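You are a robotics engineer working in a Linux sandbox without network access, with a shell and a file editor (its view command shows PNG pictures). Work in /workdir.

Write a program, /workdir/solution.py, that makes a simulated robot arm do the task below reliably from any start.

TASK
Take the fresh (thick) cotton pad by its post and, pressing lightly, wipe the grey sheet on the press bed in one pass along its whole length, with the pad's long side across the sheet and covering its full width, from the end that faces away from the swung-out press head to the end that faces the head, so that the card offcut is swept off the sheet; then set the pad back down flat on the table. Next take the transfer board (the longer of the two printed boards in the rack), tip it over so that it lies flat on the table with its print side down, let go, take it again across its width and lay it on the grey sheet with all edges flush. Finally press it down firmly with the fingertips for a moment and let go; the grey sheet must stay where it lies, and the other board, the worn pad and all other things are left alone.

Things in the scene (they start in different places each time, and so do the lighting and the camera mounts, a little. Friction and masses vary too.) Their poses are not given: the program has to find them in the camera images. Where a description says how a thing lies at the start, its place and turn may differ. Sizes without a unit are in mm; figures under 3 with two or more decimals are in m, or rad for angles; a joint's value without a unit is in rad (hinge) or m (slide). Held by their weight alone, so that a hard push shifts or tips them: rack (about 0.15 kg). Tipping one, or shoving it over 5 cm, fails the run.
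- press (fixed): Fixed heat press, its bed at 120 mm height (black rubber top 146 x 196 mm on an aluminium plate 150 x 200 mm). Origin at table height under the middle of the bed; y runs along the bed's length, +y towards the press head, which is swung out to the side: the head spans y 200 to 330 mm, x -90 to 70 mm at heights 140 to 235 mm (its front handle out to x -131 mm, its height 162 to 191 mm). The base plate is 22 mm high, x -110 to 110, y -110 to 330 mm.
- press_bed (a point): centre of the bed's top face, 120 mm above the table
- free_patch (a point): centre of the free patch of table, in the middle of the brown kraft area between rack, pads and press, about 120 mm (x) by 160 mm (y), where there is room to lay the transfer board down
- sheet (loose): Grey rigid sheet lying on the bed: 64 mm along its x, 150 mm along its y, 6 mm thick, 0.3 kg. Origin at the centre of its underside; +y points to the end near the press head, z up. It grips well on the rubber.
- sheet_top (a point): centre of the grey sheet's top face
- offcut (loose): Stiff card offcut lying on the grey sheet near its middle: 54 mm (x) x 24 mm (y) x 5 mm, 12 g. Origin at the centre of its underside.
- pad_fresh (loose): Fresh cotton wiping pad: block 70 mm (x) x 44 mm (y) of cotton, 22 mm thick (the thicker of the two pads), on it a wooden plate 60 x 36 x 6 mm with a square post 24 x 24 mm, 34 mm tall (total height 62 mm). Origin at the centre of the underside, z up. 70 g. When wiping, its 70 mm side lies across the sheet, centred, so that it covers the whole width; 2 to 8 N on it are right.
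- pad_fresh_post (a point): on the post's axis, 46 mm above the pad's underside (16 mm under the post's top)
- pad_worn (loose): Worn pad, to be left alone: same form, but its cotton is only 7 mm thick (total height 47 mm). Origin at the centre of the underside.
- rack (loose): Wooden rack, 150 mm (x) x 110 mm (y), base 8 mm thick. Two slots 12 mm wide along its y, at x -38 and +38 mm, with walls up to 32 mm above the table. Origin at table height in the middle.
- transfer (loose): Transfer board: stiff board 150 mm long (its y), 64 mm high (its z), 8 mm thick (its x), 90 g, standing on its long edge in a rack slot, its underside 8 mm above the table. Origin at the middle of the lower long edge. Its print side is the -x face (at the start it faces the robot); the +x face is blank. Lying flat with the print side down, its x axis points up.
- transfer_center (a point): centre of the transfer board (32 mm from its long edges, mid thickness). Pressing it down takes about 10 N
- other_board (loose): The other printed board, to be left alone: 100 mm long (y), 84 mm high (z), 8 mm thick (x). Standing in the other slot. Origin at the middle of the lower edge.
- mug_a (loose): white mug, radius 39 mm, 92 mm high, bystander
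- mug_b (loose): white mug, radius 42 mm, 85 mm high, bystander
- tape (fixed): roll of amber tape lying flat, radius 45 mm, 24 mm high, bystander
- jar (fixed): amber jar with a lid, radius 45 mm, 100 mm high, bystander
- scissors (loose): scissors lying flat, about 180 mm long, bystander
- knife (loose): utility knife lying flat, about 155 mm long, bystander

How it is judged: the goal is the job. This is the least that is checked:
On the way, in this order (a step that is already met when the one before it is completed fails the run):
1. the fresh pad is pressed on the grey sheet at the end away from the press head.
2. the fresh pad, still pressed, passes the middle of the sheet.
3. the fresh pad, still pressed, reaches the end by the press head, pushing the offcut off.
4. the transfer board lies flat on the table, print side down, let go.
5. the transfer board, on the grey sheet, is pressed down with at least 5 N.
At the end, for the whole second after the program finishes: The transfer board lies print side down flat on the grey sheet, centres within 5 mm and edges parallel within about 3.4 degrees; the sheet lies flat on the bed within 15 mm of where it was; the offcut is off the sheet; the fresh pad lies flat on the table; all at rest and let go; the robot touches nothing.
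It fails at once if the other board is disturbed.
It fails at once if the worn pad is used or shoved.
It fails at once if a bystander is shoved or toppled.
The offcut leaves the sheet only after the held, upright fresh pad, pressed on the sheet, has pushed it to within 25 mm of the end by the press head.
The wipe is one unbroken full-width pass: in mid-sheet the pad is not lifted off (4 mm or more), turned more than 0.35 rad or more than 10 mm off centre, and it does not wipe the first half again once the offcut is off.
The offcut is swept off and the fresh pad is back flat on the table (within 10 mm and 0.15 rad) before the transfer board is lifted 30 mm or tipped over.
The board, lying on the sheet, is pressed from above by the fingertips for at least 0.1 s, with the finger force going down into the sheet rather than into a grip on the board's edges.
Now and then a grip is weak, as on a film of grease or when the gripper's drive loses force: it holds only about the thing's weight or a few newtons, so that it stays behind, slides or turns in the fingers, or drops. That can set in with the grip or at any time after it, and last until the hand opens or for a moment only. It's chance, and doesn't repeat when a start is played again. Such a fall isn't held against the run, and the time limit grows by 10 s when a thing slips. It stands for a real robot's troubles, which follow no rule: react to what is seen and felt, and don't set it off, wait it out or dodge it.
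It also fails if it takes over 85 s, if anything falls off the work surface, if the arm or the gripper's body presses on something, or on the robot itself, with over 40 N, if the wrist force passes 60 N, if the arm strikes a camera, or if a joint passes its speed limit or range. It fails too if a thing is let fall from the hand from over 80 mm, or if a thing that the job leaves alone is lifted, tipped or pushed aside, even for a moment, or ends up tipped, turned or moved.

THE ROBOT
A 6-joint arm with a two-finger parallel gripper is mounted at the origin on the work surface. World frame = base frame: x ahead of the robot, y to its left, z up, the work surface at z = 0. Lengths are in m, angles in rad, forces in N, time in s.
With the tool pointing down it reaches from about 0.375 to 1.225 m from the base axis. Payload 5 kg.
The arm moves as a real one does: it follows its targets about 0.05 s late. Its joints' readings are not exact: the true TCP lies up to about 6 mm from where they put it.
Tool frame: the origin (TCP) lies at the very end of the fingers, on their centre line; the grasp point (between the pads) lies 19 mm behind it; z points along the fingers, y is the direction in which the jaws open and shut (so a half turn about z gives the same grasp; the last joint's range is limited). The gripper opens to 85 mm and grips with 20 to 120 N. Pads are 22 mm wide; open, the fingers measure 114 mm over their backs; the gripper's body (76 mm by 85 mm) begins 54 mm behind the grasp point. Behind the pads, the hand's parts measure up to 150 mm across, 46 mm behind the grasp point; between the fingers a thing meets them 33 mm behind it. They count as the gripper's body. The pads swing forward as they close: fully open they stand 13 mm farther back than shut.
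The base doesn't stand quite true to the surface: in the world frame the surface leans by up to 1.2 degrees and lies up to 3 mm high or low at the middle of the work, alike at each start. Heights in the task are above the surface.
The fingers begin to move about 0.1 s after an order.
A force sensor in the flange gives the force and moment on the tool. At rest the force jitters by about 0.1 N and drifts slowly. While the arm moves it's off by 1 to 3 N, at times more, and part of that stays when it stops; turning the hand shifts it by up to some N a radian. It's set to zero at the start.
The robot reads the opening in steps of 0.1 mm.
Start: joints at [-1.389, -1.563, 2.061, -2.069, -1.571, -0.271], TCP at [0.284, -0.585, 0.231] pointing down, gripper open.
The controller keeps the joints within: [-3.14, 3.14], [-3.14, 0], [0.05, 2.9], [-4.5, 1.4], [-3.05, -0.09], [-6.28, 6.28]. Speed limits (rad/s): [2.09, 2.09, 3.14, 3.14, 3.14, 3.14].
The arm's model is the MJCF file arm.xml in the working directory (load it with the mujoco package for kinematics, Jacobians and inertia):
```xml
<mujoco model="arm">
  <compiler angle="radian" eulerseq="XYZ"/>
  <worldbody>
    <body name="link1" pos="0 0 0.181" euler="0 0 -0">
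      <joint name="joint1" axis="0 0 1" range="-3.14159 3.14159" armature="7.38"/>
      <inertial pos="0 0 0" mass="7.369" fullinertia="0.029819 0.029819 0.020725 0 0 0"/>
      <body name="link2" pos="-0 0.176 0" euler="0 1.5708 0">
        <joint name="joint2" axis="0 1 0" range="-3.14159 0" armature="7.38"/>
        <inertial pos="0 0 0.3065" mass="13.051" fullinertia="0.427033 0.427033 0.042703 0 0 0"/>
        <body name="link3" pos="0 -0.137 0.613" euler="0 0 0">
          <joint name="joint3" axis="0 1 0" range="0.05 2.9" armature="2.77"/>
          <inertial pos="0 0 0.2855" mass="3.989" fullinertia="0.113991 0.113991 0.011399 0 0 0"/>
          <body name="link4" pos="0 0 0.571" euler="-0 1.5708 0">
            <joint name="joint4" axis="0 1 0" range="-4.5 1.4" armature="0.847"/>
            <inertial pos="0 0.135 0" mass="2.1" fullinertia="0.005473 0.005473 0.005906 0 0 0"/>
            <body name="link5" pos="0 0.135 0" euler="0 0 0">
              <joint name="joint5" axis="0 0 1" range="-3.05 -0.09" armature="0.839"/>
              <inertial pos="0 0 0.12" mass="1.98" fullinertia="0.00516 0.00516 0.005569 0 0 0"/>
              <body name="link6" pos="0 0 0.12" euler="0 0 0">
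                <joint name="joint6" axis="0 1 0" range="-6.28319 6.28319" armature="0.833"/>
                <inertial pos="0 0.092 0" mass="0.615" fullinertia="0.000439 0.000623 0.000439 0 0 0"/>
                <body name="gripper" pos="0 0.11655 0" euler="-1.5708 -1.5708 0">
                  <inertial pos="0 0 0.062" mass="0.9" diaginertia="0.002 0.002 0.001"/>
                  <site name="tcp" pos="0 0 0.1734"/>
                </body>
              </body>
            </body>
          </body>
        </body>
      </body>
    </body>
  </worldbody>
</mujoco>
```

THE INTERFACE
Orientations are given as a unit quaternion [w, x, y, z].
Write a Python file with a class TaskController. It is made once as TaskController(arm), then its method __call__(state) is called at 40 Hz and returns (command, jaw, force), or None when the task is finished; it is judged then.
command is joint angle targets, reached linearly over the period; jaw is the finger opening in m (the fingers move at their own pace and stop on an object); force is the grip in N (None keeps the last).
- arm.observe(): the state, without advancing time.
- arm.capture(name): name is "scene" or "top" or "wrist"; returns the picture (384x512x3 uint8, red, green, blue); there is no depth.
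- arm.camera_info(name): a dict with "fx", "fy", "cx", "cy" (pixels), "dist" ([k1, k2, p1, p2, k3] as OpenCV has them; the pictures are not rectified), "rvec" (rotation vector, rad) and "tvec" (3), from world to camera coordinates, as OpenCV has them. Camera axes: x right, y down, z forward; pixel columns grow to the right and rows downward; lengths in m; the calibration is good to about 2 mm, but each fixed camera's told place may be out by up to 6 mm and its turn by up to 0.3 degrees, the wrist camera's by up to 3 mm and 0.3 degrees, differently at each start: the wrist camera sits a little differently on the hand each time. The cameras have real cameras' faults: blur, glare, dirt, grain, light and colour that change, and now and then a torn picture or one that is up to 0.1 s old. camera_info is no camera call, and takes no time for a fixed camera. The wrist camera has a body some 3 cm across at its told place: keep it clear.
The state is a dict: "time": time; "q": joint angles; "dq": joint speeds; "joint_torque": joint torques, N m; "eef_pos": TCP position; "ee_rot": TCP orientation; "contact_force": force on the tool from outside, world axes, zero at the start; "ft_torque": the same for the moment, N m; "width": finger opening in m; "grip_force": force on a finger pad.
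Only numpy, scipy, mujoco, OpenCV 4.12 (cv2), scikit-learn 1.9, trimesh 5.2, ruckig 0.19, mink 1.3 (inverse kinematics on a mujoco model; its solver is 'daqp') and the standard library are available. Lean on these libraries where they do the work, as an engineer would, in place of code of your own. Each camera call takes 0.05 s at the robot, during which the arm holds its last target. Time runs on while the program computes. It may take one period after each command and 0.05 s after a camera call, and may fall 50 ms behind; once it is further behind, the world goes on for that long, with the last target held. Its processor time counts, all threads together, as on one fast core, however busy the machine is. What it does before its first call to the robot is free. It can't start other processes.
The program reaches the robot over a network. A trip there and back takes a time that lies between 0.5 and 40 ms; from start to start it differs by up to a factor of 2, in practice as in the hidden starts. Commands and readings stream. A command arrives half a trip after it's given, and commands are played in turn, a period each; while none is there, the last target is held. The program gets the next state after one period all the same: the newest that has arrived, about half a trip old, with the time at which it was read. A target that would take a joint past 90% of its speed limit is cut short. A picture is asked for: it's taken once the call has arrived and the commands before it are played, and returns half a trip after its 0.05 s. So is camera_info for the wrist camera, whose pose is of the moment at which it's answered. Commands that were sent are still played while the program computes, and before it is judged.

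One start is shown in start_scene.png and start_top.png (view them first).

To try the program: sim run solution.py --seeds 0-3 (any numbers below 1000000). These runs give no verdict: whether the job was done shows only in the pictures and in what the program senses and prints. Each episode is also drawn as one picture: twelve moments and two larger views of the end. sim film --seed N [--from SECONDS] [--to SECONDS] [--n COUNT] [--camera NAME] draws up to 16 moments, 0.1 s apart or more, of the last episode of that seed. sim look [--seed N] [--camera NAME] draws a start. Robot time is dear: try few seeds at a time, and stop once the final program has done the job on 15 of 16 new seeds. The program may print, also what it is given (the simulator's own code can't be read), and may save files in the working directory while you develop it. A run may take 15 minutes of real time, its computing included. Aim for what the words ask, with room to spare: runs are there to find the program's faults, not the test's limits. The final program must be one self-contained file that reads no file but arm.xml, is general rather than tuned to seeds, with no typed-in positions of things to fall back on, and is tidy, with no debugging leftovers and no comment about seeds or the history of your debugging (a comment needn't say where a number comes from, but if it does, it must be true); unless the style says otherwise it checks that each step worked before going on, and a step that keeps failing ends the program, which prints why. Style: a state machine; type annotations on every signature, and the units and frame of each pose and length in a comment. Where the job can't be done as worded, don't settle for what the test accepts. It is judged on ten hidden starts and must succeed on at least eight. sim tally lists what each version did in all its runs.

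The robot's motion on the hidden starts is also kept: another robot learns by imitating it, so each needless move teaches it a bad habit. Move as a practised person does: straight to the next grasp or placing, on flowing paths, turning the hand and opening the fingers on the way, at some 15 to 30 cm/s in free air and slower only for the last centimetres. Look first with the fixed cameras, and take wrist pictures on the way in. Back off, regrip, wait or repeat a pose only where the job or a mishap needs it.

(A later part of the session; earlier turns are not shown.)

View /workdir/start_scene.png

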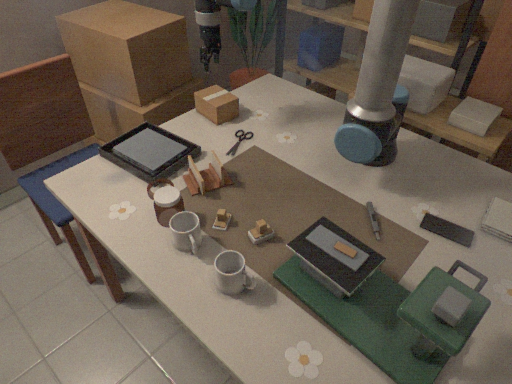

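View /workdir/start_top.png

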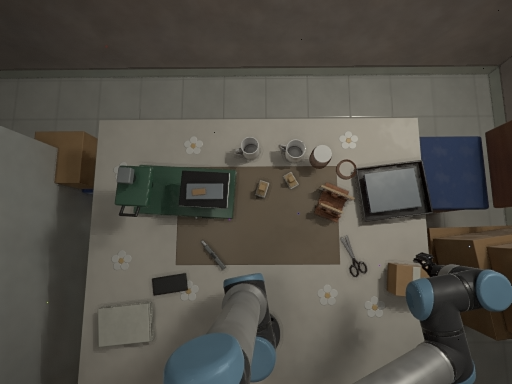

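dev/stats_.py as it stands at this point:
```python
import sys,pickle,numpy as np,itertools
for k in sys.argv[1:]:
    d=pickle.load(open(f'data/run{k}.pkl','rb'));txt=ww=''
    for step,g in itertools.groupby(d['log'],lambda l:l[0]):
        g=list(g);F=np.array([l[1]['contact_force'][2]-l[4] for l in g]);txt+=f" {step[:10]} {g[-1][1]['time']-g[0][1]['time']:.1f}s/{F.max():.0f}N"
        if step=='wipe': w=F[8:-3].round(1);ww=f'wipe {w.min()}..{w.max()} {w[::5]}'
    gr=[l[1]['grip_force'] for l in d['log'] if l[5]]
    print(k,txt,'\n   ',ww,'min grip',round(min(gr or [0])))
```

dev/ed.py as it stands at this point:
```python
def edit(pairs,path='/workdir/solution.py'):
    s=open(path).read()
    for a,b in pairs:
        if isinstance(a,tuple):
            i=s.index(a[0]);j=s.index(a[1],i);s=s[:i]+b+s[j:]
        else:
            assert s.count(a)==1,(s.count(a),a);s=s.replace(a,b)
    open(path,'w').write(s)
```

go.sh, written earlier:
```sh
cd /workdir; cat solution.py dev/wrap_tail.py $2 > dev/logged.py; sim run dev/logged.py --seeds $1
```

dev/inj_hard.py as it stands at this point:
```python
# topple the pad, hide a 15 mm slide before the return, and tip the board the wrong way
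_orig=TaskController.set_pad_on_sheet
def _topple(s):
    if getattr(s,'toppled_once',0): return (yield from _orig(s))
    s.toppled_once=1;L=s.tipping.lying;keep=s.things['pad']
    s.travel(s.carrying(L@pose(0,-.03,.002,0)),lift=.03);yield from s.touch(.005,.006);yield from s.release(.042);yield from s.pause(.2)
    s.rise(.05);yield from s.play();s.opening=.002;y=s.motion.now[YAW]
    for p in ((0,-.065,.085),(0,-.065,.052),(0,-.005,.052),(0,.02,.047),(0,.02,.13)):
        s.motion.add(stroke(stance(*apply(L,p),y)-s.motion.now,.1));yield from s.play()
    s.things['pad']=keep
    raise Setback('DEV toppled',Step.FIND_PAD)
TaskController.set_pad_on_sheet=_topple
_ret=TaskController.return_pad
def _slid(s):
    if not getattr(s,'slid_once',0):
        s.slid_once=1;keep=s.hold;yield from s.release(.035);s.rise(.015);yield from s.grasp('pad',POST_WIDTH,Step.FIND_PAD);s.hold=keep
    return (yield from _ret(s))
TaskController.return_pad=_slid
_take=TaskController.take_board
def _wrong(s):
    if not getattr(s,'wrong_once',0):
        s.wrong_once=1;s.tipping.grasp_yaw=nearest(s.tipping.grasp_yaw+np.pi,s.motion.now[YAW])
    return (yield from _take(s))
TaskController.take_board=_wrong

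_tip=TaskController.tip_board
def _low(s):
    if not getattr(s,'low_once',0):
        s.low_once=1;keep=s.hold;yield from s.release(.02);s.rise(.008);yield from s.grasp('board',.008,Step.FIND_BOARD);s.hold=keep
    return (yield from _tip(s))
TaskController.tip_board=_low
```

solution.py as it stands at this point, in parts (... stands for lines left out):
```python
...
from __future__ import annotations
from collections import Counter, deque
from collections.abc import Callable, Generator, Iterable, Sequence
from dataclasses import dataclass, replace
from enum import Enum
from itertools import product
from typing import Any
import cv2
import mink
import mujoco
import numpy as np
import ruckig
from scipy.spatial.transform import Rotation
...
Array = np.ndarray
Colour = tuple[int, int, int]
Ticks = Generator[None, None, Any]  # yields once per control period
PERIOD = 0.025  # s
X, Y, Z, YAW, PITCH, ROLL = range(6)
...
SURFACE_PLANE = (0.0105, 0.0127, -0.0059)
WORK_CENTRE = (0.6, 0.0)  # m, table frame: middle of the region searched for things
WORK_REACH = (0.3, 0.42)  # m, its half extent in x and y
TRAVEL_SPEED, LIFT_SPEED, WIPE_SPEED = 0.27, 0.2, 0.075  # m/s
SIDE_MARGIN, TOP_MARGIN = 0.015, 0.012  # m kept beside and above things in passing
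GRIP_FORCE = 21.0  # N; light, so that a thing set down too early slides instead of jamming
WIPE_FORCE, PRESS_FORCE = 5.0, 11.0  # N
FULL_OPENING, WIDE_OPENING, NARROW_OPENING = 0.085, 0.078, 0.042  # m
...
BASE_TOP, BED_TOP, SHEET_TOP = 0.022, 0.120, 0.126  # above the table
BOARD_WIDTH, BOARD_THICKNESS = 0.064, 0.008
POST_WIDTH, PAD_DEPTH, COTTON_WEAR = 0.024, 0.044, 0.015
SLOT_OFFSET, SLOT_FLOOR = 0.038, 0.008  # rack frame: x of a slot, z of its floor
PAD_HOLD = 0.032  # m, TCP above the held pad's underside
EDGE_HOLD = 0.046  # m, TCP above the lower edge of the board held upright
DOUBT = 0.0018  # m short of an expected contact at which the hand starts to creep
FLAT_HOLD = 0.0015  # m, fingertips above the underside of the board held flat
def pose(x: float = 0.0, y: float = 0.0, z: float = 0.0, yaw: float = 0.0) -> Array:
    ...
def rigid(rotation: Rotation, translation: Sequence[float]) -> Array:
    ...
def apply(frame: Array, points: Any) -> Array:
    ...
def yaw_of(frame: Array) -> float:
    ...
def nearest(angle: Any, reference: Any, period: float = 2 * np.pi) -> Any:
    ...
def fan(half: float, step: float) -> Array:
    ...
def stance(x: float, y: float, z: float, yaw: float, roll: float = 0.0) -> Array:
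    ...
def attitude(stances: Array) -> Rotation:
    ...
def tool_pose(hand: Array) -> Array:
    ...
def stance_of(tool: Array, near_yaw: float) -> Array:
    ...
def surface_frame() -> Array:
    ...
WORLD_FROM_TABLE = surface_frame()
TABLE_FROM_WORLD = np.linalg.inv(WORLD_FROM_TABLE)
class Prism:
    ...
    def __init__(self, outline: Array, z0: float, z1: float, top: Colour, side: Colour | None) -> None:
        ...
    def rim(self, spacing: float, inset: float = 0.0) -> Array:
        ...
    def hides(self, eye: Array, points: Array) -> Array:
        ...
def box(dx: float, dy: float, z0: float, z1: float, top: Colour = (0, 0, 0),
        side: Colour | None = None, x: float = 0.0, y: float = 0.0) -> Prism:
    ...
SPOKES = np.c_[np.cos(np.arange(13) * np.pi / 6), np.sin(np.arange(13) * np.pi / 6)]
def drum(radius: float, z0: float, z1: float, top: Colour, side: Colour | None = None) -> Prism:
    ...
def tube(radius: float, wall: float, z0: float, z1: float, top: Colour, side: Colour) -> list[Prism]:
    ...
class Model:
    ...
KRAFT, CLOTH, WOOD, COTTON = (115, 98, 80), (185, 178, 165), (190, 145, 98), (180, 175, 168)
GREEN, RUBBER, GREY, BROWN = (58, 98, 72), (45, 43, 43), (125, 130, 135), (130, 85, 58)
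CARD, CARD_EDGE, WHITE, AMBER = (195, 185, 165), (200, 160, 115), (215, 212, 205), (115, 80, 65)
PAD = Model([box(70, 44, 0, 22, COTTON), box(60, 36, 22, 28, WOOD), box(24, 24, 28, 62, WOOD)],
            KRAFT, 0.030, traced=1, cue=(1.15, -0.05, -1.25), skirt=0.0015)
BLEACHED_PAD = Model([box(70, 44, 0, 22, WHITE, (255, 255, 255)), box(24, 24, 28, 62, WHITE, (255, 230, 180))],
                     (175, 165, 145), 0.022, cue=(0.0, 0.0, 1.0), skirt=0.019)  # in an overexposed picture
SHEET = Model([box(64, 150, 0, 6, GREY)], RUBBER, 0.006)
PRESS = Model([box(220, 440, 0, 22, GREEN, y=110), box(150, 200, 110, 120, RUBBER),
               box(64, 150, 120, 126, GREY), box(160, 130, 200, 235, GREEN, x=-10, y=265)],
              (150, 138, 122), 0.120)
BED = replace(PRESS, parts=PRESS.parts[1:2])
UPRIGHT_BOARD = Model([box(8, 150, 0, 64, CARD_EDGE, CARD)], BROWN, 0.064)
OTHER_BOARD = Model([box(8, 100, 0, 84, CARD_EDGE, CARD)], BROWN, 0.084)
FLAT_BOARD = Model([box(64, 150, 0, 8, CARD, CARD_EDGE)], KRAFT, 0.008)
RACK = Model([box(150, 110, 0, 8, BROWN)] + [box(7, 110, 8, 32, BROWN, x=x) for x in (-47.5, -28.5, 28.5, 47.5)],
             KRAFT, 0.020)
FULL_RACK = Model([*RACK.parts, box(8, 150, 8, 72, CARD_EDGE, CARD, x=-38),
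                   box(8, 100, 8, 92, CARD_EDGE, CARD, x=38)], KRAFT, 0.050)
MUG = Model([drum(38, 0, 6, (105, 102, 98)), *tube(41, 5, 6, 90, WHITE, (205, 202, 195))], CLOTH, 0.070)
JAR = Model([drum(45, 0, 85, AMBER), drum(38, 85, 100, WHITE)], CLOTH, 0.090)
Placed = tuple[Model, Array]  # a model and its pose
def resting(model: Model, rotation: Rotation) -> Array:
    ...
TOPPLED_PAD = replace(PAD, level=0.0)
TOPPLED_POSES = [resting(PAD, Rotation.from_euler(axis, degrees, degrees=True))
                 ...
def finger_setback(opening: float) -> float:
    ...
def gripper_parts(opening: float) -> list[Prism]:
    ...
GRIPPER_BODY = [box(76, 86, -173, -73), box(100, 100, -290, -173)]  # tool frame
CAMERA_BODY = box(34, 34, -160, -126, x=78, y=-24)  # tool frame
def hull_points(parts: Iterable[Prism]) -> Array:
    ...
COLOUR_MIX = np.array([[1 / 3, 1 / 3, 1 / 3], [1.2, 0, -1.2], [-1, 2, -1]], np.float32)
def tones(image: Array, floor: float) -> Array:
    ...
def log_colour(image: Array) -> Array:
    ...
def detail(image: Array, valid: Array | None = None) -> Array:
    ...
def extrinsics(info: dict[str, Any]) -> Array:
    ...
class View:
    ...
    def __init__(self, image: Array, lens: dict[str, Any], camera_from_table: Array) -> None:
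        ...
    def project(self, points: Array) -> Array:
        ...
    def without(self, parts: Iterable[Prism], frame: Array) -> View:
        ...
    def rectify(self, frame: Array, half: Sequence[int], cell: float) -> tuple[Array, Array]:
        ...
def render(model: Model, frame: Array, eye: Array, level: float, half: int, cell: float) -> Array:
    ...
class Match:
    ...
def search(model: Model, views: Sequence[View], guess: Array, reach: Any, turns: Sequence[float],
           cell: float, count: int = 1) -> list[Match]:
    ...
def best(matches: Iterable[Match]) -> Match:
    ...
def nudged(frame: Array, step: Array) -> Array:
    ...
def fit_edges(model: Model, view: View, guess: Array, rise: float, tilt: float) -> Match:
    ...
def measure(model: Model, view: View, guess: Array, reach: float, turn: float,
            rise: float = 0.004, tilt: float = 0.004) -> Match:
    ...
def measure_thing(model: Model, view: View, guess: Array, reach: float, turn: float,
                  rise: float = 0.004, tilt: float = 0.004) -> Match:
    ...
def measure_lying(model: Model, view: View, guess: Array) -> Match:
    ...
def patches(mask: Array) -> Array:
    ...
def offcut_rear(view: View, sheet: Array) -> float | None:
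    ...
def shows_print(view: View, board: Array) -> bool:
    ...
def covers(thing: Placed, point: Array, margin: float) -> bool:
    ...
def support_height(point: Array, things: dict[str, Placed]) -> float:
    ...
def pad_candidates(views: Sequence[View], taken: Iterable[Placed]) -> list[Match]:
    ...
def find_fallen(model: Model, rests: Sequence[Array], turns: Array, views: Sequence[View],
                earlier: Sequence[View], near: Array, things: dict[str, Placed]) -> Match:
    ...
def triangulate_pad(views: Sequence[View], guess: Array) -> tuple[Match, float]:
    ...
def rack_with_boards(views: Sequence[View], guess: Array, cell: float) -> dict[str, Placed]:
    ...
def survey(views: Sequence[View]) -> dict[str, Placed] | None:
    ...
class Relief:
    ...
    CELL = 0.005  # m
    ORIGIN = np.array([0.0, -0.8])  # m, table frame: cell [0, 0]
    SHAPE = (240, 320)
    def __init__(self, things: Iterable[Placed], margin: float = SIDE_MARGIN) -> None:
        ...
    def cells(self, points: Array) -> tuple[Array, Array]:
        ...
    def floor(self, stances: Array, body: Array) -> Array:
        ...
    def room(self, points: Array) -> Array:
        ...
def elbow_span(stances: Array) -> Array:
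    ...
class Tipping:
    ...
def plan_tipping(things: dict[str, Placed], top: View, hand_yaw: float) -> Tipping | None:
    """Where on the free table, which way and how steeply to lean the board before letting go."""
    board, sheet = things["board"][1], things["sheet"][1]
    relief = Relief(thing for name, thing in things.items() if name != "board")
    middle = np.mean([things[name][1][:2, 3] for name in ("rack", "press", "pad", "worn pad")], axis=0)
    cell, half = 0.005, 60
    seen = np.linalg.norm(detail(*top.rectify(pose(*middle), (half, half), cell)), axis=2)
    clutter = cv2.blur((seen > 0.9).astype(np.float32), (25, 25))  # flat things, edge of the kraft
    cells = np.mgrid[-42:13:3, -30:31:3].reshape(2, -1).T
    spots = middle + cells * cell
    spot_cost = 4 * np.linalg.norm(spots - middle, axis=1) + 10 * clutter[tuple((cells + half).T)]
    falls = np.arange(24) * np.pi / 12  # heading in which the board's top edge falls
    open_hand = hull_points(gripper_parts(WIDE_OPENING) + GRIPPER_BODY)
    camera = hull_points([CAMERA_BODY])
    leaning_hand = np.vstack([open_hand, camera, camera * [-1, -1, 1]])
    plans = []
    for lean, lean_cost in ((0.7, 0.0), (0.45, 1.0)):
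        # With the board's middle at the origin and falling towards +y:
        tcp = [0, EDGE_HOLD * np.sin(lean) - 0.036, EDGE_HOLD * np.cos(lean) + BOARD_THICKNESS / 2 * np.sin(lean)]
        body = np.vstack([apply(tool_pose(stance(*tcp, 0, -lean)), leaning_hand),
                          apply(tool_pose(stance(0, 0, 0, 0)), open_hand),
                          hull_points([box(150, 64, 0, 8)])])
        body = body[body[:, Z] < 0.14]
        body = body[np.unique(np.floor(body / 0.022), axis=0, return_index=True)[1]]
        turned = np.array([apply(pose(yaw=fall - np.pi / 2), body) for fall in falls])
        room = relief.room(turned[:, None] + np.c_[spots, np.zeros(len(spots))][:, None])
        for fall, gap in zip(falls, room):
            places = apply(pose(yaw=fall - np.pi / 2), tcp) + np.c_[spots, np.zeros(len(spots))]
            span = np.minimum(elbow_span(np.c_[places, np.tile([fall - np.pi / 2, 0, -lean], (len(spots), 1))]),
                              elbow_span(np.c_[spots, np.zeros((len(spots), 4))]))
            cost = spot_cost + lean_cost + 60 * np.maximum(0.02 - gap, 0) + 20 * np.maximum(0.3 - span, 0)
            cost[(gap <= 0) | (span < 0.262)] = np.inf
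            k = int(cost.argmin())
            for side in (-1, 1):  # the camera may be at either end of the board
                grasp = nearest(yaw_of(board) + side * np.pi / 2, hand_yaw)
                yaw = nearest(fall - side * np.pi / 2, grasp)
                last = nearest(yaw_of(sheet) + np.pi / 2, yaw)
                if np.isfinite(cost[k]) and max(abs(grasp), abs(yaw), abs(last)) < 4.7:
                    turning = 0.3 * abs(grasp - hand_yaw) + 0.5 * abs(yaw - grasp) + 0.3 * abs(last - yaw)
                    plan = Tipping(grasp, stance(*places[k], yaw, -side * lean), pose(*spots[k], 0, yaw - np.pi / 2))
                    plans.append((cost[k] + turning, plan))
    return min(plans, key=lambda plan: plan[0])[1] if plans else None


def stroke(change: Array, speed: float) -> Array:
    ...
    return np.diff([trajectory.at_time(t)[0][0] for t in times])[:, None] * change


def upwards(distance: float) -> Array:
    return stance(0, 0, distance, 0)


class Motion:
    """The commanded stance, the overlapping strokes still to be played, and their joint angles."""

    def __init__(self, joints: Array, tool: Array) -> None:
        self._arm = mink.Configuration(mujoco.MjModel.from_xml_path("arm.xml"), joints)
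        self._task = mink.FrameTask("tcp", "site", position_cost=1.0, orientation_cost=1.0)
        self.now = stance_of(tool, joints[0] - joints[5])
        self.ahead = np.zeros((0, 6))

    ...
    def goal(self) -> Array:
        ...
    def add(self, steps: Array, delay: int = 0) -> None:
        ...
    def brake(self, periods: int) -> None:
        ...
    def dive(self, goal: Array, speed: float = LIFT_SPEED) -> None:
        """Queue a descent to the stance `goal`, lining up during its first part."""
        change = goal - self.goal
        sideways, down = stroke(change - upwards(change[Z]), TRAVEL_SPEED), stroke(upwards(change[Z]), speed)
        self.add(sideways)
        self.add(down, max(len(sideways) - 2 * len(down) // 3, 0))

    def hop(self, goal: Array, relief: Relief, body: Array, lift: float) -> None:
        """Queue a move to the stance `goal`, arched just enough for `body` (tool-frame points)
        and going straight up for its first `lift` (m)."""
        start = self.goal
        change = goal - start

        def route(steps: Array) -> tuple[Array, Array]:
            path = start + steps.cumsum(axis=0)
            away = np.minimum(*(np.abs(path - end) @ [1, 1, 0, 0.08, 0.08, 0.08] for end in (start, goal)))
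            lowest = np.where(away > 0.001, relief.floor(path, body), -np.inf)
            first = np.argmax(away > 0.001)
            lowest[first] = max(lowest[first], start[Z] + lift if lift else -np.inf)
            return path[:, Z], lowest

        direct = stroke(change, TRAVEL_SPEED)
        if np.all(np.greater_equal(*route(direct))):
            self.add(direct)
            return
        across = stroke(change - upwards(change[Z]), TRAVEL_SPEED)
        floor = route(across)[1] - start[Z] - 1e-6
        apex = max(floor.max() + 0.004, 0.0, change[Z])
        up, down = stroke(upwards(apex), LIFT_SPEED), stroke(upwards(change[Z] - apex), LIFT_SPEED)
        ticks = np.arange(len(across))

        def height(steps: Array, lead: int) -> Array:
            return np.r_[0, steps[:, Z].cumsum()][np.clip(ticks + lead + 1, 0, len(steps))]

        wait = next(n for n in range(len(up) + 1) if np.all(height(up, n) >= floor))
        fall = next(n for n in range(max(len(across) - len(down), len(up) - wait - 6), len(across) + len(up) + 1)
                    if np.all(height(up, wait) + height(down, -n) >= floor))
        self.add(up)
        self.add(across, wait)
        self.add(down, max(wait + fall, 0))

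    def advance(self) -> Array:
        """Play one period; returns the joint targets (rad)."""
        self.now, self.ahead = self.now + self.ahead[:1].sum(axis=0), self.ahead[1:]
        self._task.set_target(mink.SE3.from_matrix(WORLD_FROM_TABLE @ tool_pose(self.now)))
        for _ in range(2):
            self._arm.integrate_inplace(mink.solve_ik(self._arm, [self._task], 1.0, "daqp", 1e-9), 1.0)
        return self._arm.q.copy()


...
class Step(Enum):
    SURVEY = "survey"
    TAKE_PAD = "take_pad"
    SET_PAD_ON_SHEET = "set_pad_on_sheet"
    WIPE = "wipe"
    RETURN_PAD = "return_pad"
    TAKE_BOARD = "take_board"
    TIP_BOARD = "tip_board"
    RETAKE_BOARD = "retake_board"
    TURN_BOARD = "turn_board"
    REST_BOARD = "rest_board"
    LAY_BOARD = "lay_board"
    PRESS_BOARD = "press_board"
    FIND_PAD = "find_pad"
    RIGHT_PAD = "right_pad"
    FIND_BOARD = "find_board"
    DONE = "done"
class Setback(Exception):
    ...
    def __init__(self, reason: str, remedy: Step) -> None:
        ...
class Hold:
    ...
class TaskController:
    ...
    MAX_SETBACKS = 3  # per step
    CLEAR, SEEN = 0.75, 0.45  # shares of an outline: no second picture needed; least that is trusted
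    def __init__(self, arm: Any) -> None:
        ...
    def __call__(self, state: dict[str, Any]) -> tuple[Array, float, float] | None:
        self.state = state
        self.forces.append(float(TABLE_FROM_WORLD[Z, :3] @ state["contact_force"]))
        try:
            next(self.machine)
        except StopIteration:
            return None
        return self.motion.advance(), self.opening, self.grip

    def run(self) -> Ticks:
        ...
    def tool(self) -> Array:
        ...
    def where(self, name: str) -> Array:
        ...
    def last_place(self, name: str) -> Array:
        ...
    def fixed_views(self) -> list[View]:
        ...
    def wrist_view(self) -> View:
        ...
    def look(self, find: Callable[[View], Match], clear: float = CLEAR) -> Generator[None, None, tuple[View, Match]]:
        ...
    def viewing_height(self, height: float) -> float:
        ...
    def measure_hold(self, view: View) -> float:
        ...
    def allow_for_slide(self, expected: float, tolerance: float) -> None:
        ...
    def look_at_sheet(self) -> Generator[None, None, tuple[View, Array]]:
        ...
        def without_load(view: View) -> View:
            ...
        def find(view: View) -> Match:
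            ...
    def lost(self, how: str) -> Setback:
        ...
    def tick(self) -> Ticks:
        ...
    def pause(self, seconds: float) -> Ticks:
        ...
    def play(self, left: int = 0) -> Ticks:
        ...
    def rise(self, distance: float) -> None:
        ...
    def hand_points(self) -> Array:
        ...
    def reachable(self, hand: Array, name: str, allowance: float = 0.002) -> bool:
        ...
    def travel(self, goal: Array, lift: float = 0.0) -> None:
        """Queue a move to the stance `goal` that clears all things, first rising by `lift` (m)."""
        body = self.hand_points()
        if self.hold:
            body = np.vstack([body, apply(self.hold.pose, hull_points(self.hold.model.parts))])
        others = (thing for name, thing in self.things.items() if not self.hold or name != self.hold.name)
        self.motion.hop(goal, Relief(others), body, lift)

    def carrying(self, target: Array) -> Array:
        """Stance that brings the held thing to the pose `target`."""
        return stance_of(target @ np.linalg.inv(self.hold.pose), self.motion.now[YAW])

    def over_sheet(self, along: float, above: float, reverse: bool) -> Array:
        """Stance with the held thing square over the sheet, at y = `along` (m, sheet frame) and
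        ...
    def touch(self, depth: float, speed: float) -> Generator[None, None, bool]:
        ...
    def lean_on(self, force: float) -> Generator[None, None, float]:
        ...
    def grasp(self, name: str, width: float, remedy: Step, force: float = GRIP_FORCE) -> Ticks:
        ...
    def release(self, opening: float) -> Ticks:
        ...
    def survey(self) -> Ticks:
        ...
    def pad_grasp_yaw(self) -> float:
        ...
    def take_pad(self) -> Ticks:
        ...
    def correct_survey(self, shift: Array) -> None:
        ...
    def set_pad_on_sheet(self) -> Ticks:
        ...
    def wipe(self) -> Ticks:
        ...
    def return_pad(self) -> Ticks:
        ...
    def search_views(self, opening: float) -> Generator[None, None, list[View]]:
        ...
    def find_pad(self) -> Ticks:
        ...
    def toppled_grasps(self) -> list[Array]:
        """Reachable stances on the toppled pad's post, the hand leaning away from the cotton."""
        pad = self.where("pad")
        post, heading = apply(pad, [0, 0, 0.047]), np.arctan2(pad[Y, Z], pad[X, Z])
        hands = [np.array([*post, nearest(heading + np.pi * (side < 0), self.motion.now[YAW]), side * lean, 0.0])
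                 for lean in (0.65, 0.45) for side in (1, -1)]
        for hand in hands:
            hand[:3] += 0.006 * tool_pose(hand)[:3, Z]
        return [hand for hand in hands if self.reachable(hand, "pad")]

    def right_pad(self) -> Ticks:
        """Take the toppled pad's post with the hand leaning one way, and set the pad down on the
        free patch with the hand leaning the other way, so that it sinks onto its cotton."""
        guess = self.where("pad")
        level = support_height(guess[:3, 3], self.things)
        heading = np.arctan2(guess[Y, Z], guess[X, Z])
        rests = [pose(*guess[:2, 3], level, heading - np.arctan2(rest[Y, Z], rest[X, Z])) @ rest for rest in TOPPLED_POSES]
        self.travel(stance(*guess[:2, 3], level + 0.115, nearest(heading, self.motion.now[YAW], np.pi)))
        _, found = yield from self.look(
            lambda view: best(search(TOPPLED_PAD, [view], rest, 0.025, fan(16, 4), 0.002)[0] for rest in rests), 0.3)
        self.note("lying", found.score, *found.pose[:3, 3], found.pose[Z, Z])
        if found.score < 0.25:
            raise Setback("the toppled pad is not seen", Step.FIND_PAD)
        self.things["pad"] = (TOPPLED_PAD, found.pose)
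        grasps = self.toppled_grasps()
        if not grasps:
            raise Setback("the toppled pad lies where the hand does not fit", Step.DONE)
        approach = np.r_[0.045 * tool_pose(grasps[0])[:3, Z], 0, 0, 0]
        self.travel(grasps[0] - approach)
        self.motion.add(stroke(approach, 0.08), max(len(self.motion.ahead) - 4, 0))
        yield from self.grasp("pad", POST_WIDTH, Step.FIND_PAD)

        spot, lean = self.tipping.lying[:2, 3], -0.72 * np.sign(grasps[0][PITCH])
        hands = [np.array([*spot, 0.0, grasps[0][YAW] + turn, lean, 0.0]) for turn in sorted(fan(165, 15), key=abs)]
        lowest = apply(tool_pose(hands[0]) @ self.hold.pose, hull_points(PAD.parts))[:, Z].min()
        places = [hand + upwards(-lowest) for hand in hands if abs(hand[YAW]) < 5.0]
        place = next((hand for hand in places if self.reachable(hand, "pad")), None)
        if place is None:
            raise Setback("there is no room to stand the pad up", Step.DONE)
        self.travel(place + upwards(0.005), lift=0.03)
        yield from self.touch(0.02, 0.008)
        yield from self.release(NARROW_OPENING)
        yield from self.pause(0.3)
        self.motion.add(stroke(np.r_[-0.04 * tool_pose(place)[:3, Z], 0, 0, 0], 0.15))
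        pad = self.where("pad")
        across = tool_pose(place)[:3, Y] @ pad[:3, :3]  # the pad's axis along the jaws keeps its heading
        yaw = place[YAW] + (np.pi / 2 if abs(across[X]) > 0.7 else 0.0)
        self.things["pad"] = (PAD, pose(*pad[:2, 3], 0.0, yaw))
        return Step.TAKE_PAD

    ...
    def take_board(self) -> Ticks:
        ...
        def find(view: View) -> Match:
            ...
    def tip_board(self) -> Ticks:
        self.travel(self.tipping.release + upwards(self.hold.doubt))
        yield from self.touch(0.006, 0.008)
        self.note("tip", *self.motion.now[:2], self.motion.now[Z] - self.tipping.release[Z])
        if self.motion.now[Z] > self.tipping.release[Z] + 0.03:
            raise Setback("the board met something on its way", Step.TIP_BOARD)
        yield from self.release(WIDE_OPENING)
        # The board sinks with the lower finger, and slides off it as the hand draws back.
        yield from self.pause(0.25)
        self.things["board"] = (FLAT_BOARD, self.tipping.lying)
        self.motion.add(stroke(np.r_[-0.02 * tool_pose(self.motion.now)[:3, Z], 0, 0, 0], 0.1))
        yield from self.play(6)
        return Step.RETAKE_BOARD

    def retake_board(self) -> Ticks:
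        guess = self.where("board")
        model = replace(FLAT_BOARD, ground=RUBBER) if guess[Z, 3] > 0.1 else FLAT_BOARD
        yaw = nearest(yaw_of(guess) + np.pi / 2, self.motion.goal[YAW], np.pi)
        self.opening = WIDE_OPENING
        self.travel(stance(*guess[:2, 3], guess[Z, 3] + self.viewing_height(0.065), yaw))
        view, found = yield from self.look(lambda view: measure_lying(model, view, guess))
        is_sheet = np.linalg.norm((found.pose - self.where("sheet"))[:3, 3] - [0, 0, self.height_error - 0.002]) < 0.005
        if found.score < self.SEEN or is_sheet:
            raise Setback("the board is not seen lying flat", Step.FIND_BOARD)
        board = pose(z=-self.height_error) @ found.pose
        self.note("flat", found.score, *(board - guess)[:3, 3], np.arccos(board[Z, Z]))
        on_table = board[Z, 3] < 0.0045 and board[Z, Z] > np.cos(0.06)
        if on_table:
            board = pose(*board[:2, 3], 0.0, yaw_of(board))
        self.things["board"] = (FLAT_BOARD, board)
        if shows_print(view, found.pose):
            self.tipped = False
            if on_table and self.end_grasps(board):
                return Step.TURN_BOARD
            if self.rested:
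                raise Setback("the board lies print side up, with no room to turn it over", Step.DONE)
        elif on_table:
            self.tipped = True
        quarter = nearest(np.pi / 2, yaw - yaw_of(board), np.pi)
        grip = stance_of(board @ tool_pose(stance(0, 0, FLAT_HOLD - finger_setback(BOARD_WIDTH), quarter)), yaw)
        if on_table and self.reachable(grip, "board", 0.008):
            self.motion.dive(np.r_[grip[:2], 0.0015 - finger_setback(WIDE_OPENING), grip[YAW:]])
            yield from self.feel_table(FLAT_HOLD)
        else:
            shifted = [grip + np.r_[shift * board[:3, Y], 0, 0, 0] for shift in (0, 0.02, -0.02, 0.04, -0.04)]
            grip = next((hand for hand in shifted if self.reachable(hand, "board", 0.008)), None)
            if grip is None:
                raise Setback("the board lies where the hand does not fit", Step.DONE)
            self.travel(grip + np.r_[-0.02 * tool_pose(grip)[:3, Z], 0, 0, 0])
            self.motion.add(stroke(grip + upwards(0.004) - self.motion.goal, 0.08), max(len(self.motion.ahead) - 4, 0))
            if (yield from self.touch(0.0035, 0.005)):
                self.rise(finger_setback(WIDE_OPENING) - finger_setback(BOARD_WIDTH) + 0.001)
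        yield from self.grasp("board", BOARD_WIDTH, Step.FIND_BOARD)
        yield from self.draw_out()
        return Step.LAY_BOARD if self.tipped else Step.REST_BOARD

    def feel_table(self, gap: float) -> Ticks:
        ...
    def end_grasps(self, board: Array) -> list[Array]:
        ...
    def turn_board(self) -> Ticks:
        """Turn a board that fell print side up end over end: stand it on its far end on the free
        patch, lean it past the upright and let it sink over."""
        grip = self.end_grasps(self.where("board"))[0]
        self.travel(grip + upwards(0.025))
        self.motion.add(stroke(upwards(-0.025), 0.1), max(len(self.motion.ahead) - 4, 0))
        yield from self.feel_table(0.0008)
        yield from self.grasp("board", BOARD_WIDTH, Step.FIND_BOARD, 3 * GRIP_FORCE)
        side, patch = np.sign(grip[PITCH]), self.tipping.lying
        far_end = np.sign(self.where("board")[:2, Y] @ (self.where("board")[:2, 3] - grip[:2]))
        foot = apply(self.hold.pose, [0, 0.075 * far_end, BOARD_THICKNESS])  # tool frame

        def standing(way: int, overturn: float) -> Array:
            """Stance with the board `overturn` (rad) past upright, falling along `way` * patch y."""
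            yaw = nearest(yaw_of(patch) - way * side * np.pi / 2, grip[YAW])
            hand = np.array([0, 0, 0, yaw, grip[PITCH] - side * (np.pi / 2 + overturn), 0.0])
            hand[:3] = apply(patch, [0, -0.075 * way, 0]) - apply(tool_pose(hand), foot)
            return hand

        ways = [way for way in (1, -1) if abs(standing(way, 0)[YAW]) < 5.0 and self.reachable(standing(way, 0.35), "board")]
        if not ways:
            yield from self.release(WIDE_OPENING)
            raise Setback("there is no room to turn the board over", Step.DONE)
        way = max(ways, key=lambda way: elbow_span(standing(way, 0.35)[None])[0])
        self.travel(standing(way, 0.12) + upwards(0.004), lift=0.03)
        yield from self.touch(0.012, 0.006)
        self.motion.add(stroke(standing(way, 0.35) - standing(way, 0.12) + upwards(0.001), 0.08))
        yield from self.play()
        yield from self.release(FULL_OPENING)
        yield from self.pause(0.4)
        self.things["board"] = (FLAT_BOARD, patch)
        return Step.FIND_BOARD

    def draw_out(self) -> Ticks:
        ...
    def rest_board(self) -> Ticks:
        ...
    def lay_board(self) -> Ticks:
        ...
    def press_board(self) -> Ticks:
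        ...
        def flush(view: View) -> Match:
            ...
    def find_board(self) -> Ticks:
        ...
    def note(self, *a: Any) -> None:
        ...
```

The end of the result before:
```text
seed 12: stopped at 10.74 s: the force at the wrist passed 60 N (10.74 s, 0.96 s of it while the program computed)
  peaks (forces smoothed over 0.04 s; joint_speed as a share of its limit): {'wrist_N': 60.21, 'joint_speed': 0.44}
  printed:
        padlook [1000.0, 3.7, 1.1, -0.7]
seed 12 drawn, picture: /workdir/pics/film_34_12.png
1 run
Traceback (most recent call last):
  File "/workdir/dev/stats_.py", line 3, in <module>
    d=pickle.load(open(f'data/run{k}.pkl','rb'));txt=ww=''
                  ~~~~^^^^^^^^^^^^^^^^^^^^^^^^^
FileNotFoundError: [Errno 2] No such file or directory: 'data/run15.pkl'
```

```bash
cd /workdir; sim film --seed 12 --from 8.0 --to 10.7 --n 8 --camera wrist
```

```text
picture: /workdir/pics/part_1_12.png
```

View /workdir/pics/part_1_12.png

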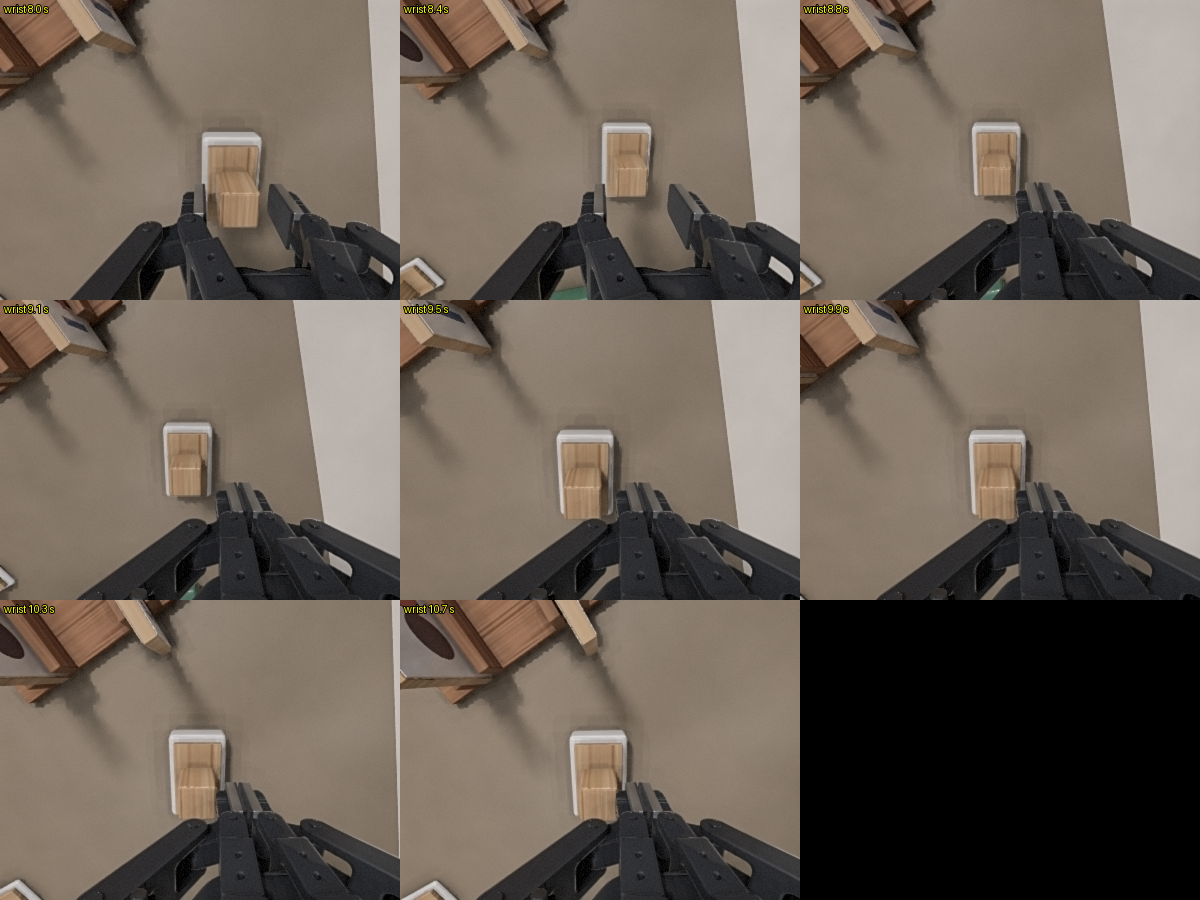

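```bash
cd /workdir; python - <<'E'
s=open('/workdir/dev/inj_hard.py').read()
i=s.index("    s.toppled_once=1");j=s.index("    raise Setback('DEV")
s=s[:i]+'''    s.toppled_once=1;L=s.tipping.lying;keep=s.things['pad'];s.opening=0
    H=lambda y,p,z=.04:np.array([*L[:2,3],z,y,p,0.])
    y=next(y for y in s.motion.now[YAW]+np.array(sorted(fan(165,15),key=abs)) if all(s.reachable(H(y,p),'pad') for p in(.7,-.7)))
    s.travel(H(y,0,.034),lift=.03);yield from s.touch(.005,.006);yield from s.release(.042);yield from s.pause(.2)
    s.motion.add(stroke(H(y,.7,.042)-s.motion.now,.1));yield from s.grasp('pad',.024,Step.FIND_PAD)
    s.travel(H(y,-.7,.045),lift=.03);yield from s.touch(.02,.01);yield from s.release(.05);yield from s.pause(.4)
    s.rise(.06);yield from s.play();s.motion.add(stroke(H(y,0,.14)-s.motion.now,.2));yield from s.play()
    s.things['pad']=keep
'''+s[j:]
open('/workdir/dev/inj_hard.py','w').write(s)
E
bash dev/go.sh 12 dev/inj_hard.py; python dev/stats_.py 15
```

```text
seed 12: stopped at 37.38 s: the force at the wrist passed 60 N (37.38 s, 2.59 s of it while the program computed)
  peaks (forces smoothed over 0.04 s; joint_speed as a share of its limit): {'wrist_N': 63.73, 'joint_speed': 0.59}
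  printed:
        padlook [1000.0, 3.7, 1.2, -0.6]
    14.1 s, set_pad_on_sheet: DEV toppled
        stayed [0.0]
        standing [105.1, 257.0, -189.0, 0.0]
        toppled [405.6, 434.0, -99.0, 35.0, 0.0]
        lying [722.1, 434.0, -99.0, 35.0, 0.0]
        padlook [1000.0, 0.7, 2.4, 0.1]
        slide [1.7]
        offcut [13.0, 12.0]
        pad [538.6, 135.7, 0.3, 2.3, 1.2, -0.1, 32.0]
        slid [-0.1]
        slide [13.7]
        home [583.0, -21.6, 1.1]
seed 12 drawn, picture: /workdir/pics/film_35_12.png
1 run
Traceback (most recent call last):
  File "/workdir/dev/stats_.py", line 3, in <module>
    d=pickle.load(open(f'data/run{k}.pkl','rb'));txt=ww=''
                  ~~~~^^^^^^^^^^^^^^^^^^^^^^^^^
FileNotFoundError: [Errno 2] No such file or directory: 'data/run15.pkl'
```

```bash
cd /workdir; sim film --seed 12 --from 35.2 --to 37.4 --n 12 --camera wrist
```

View /workdir/pics/part_2_12.png

```text
picture: /workdir/pics/part_2_12.png
```

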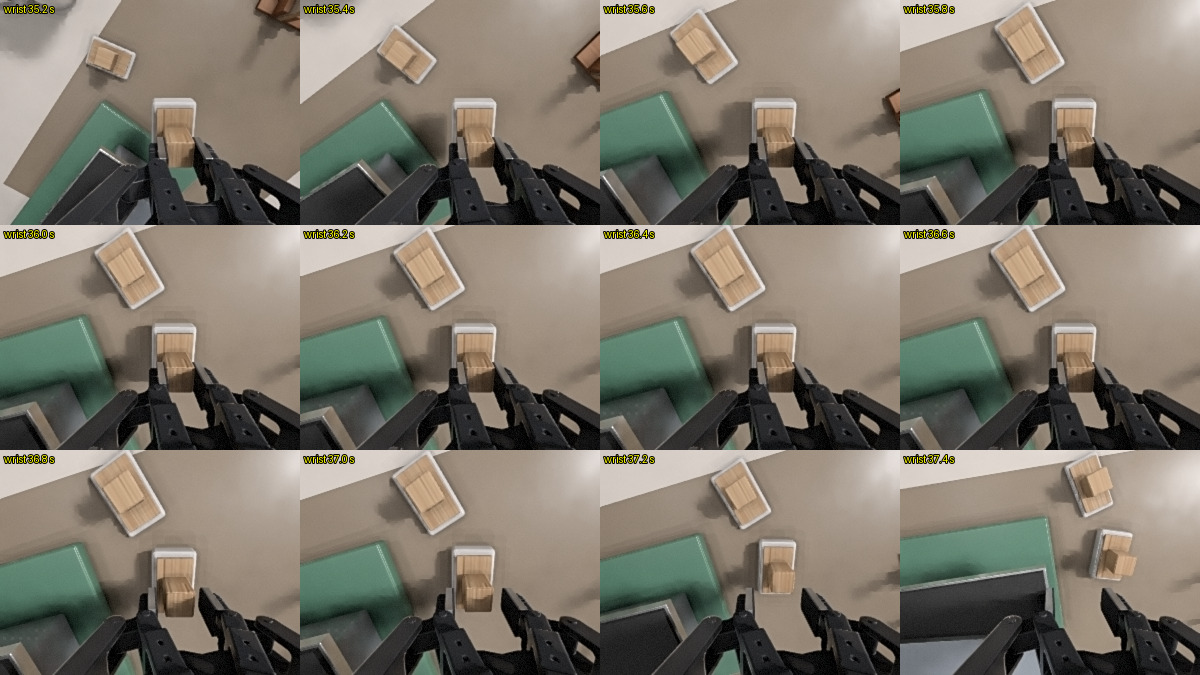

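```bash
cd /workdir; cat > dev/e11.py <<'E'
from ed import edit
edit([
('''    """The commanded stance, the overlapping strokes still to be played, and their joint angles."""
''','''    """The commanded stance, the overlapping strokes still to be played, and their joint angles."""
    YAW_LIMIT = 4.7  # rad; keeps the last joint well inside its range
'''),
('''        change = goal - self.goal
        sideways''','''        change = goal - self.goal
        change[YAW] = nearest(change[YAW], 0.0)
        sideways'''),
('''        start = self.goal
        change = goal - start
''','''        start, goal = self.goal, goal.copy()
        goal[YAW] = nearest(goal[YAW], np.clip(start[YAW], np.pi - self.YAW_LIMIT, self.YAW_LIMIT - np.pi))
        change = goal - start
'''),
('''    def advance(self) -> Array:
        """Play one period; returns the joint targets (rad)."""''','''    def advance(self) -> Array | None:
        """Play one period; returns the joint targets (rad), or None if the arm cannot follow."""'''),
('        return self._arm.q.copy()\n','        return self._arm.q.copy() if np.linalg.norm(self._task.compute_error(self._arm)) < 0.004 else None\n'),
('''        return self.motion.advance(), self.opening, self.grip
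''','''        joints = self.motion.advance()
        if joints is None:
            print(f"giving up in {self.step.value}: the path leaves the arm's reach")
            return None
        return joints, self.opening, self.grip
'''),
('max(abs(grasp), abs(yaw), abs(last)) < 4.7','max(abs(grasp), abs(yaw), abs(last)) < Motion.YAW_LIMIT'),
(' for hand in hands if abs(hand[YAW]) < 5.0]',' for hand in hands]'),
('if abs(standing(way, 0)[YAW]) < 5.0 and self.reachable','if self.reachable'),
('''            self.travel(grip + np.r_[-0.02 * tool_pose(grip)[:3, Z], 0, 0, 0])
            self.motion.add(stroke(grip + upwards(0.004) - self.motion.goal, 0.08), max(len(self.motion.ahead) - 4, 0))
''','''            self.approach(grip + upwards(0.004), 0.02)
'''),
('''        approach = np.r_[0.045 * tool_pose(grasps[0])[:3, Z], 0, 0, 0]
        self.travel(grasps[0] - approach)
        self.motion.add(stroke(approach, 0.08), max(len(self.motion.ahead) - 4, 0))
''','''        self.approach(grasps[0], 0.045)
'''),
('''        self.travel(grip + upwards(0.025))
        self.motion.add(stroke(upwards(-0.025), 0.1), max(len(self.motion.ahead) - 4, 0))
''','''        self.approach(grip, 0.03)
'''),
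('''    def carrying(self''','''    def approach(self, goal: Array, distance: float) -> None:
        """Queue a move to the stance `goal` whose last `distance` (m) runs along the fingers."""
        self.travel(goal - forwards(goal, distance))
        self.motion.add(stroke(forwards(goal, distance), 0.08), max(len(self.motion.ahead) - 4, 0))

    def carrying(self'''),
('''class Motion:''','''def forwards(hand: Array, distance: float) -> Array:
    """Change of stance that moves the hand by `distance` (m) along its fingers."""
    return stance(*distance * tool_pose(hand)[:3, Z], 0)


class Motion:'''),
('stroke(np.r_[-0.04 * tool_pose(place)[:3, Z], 0, 0, 0], 0.15)','stroke(forwards(place, -0.04), 0.15)'),
('stroke(np.r_[-0.02 * tool_pose(self.motion.now)[:3, Z], 0, 0, 0], 0.1)','stroke(forwards(self.motion.now, -0.02), 0.1)'),
('''        for hand in hands:
            hand[:3] += 0.006 * tool_pose(hand)[:3, Z]
''','''        hands = [hand + forwards(hand, 0.006) for hand in hands]
'''),
])
E
(cd dev; python e11.py); sed -i "s/print('   ',a\[0\],\(.*\))$/print('   ',a[0],\1,round(s.motion.now[YAW],1))/" dev/wrap_tail.py; bash dev/go.sh 12 dev/inj_hard.py; python dev/stats_.py 15
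```

```text
seed 12: stopped at 51.36 s: the force at the wrist passed 60 N (51.36 s, 2.61 s of it while the program computed)
  peaks (forces smoothed over 0.04 s; joint_speed as a share of its limit): {'wrist_N': 61.62, 'joint_speed': 0.62}
  printed:
        padlook [1000.0, 3.7, 1.2, -0.7] -0.3
    14.1 s, set_pad_on_sheet: DEV toppled
        stayed [0.0] -1.6
        standing [136.6, 401.0, -144.0, 0.0] -1.6
        toppled [407.5, 434.0, -99.0, 35.0, 0.0] -1.6
        lying [734.6, 434.0, -99.0, 35.0, 0.0] -1.6
        padlook [1000.0, 0.6, 2.4, 0.8] 1.6
        slide [1.6] 3.0
        offcut [13.0, 12.0] 3.0
        pad [538.6, 135.7, 0.3, 2.2, 1.2, -0.0, 32.0] 3.0
        slid [-0.1] 3.0
        slide [13.9] -0.2
        home [583.1, -21.6, 0.6] -0.2
        rack [650.6, -2.9, -0.0, 6.2] 1.8
        tip [435.6, -53.9, 4.2] -0.3
        flat [1000.0, 4.0, 10.3, -1.2, 3.6] -0.3
        table [492.8, -64.5, -3.2] 2.9
seed 12 drawn, picture: /workdir/pics/film_36_12.png
1 run
Traceback (most recent call last):
  File "/workdir/dev/stats_.py", line 3, in <module>
    d=pickle.load(open(f'data/run{k}.pkl','rb'));txt=ww=''
                  ~~~~^^^^^^^^^^^^^^^^^^^^^^^^^
FileNotFoundError: [Errno 2] No such file or directory: 'data/run15.pkl'
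```

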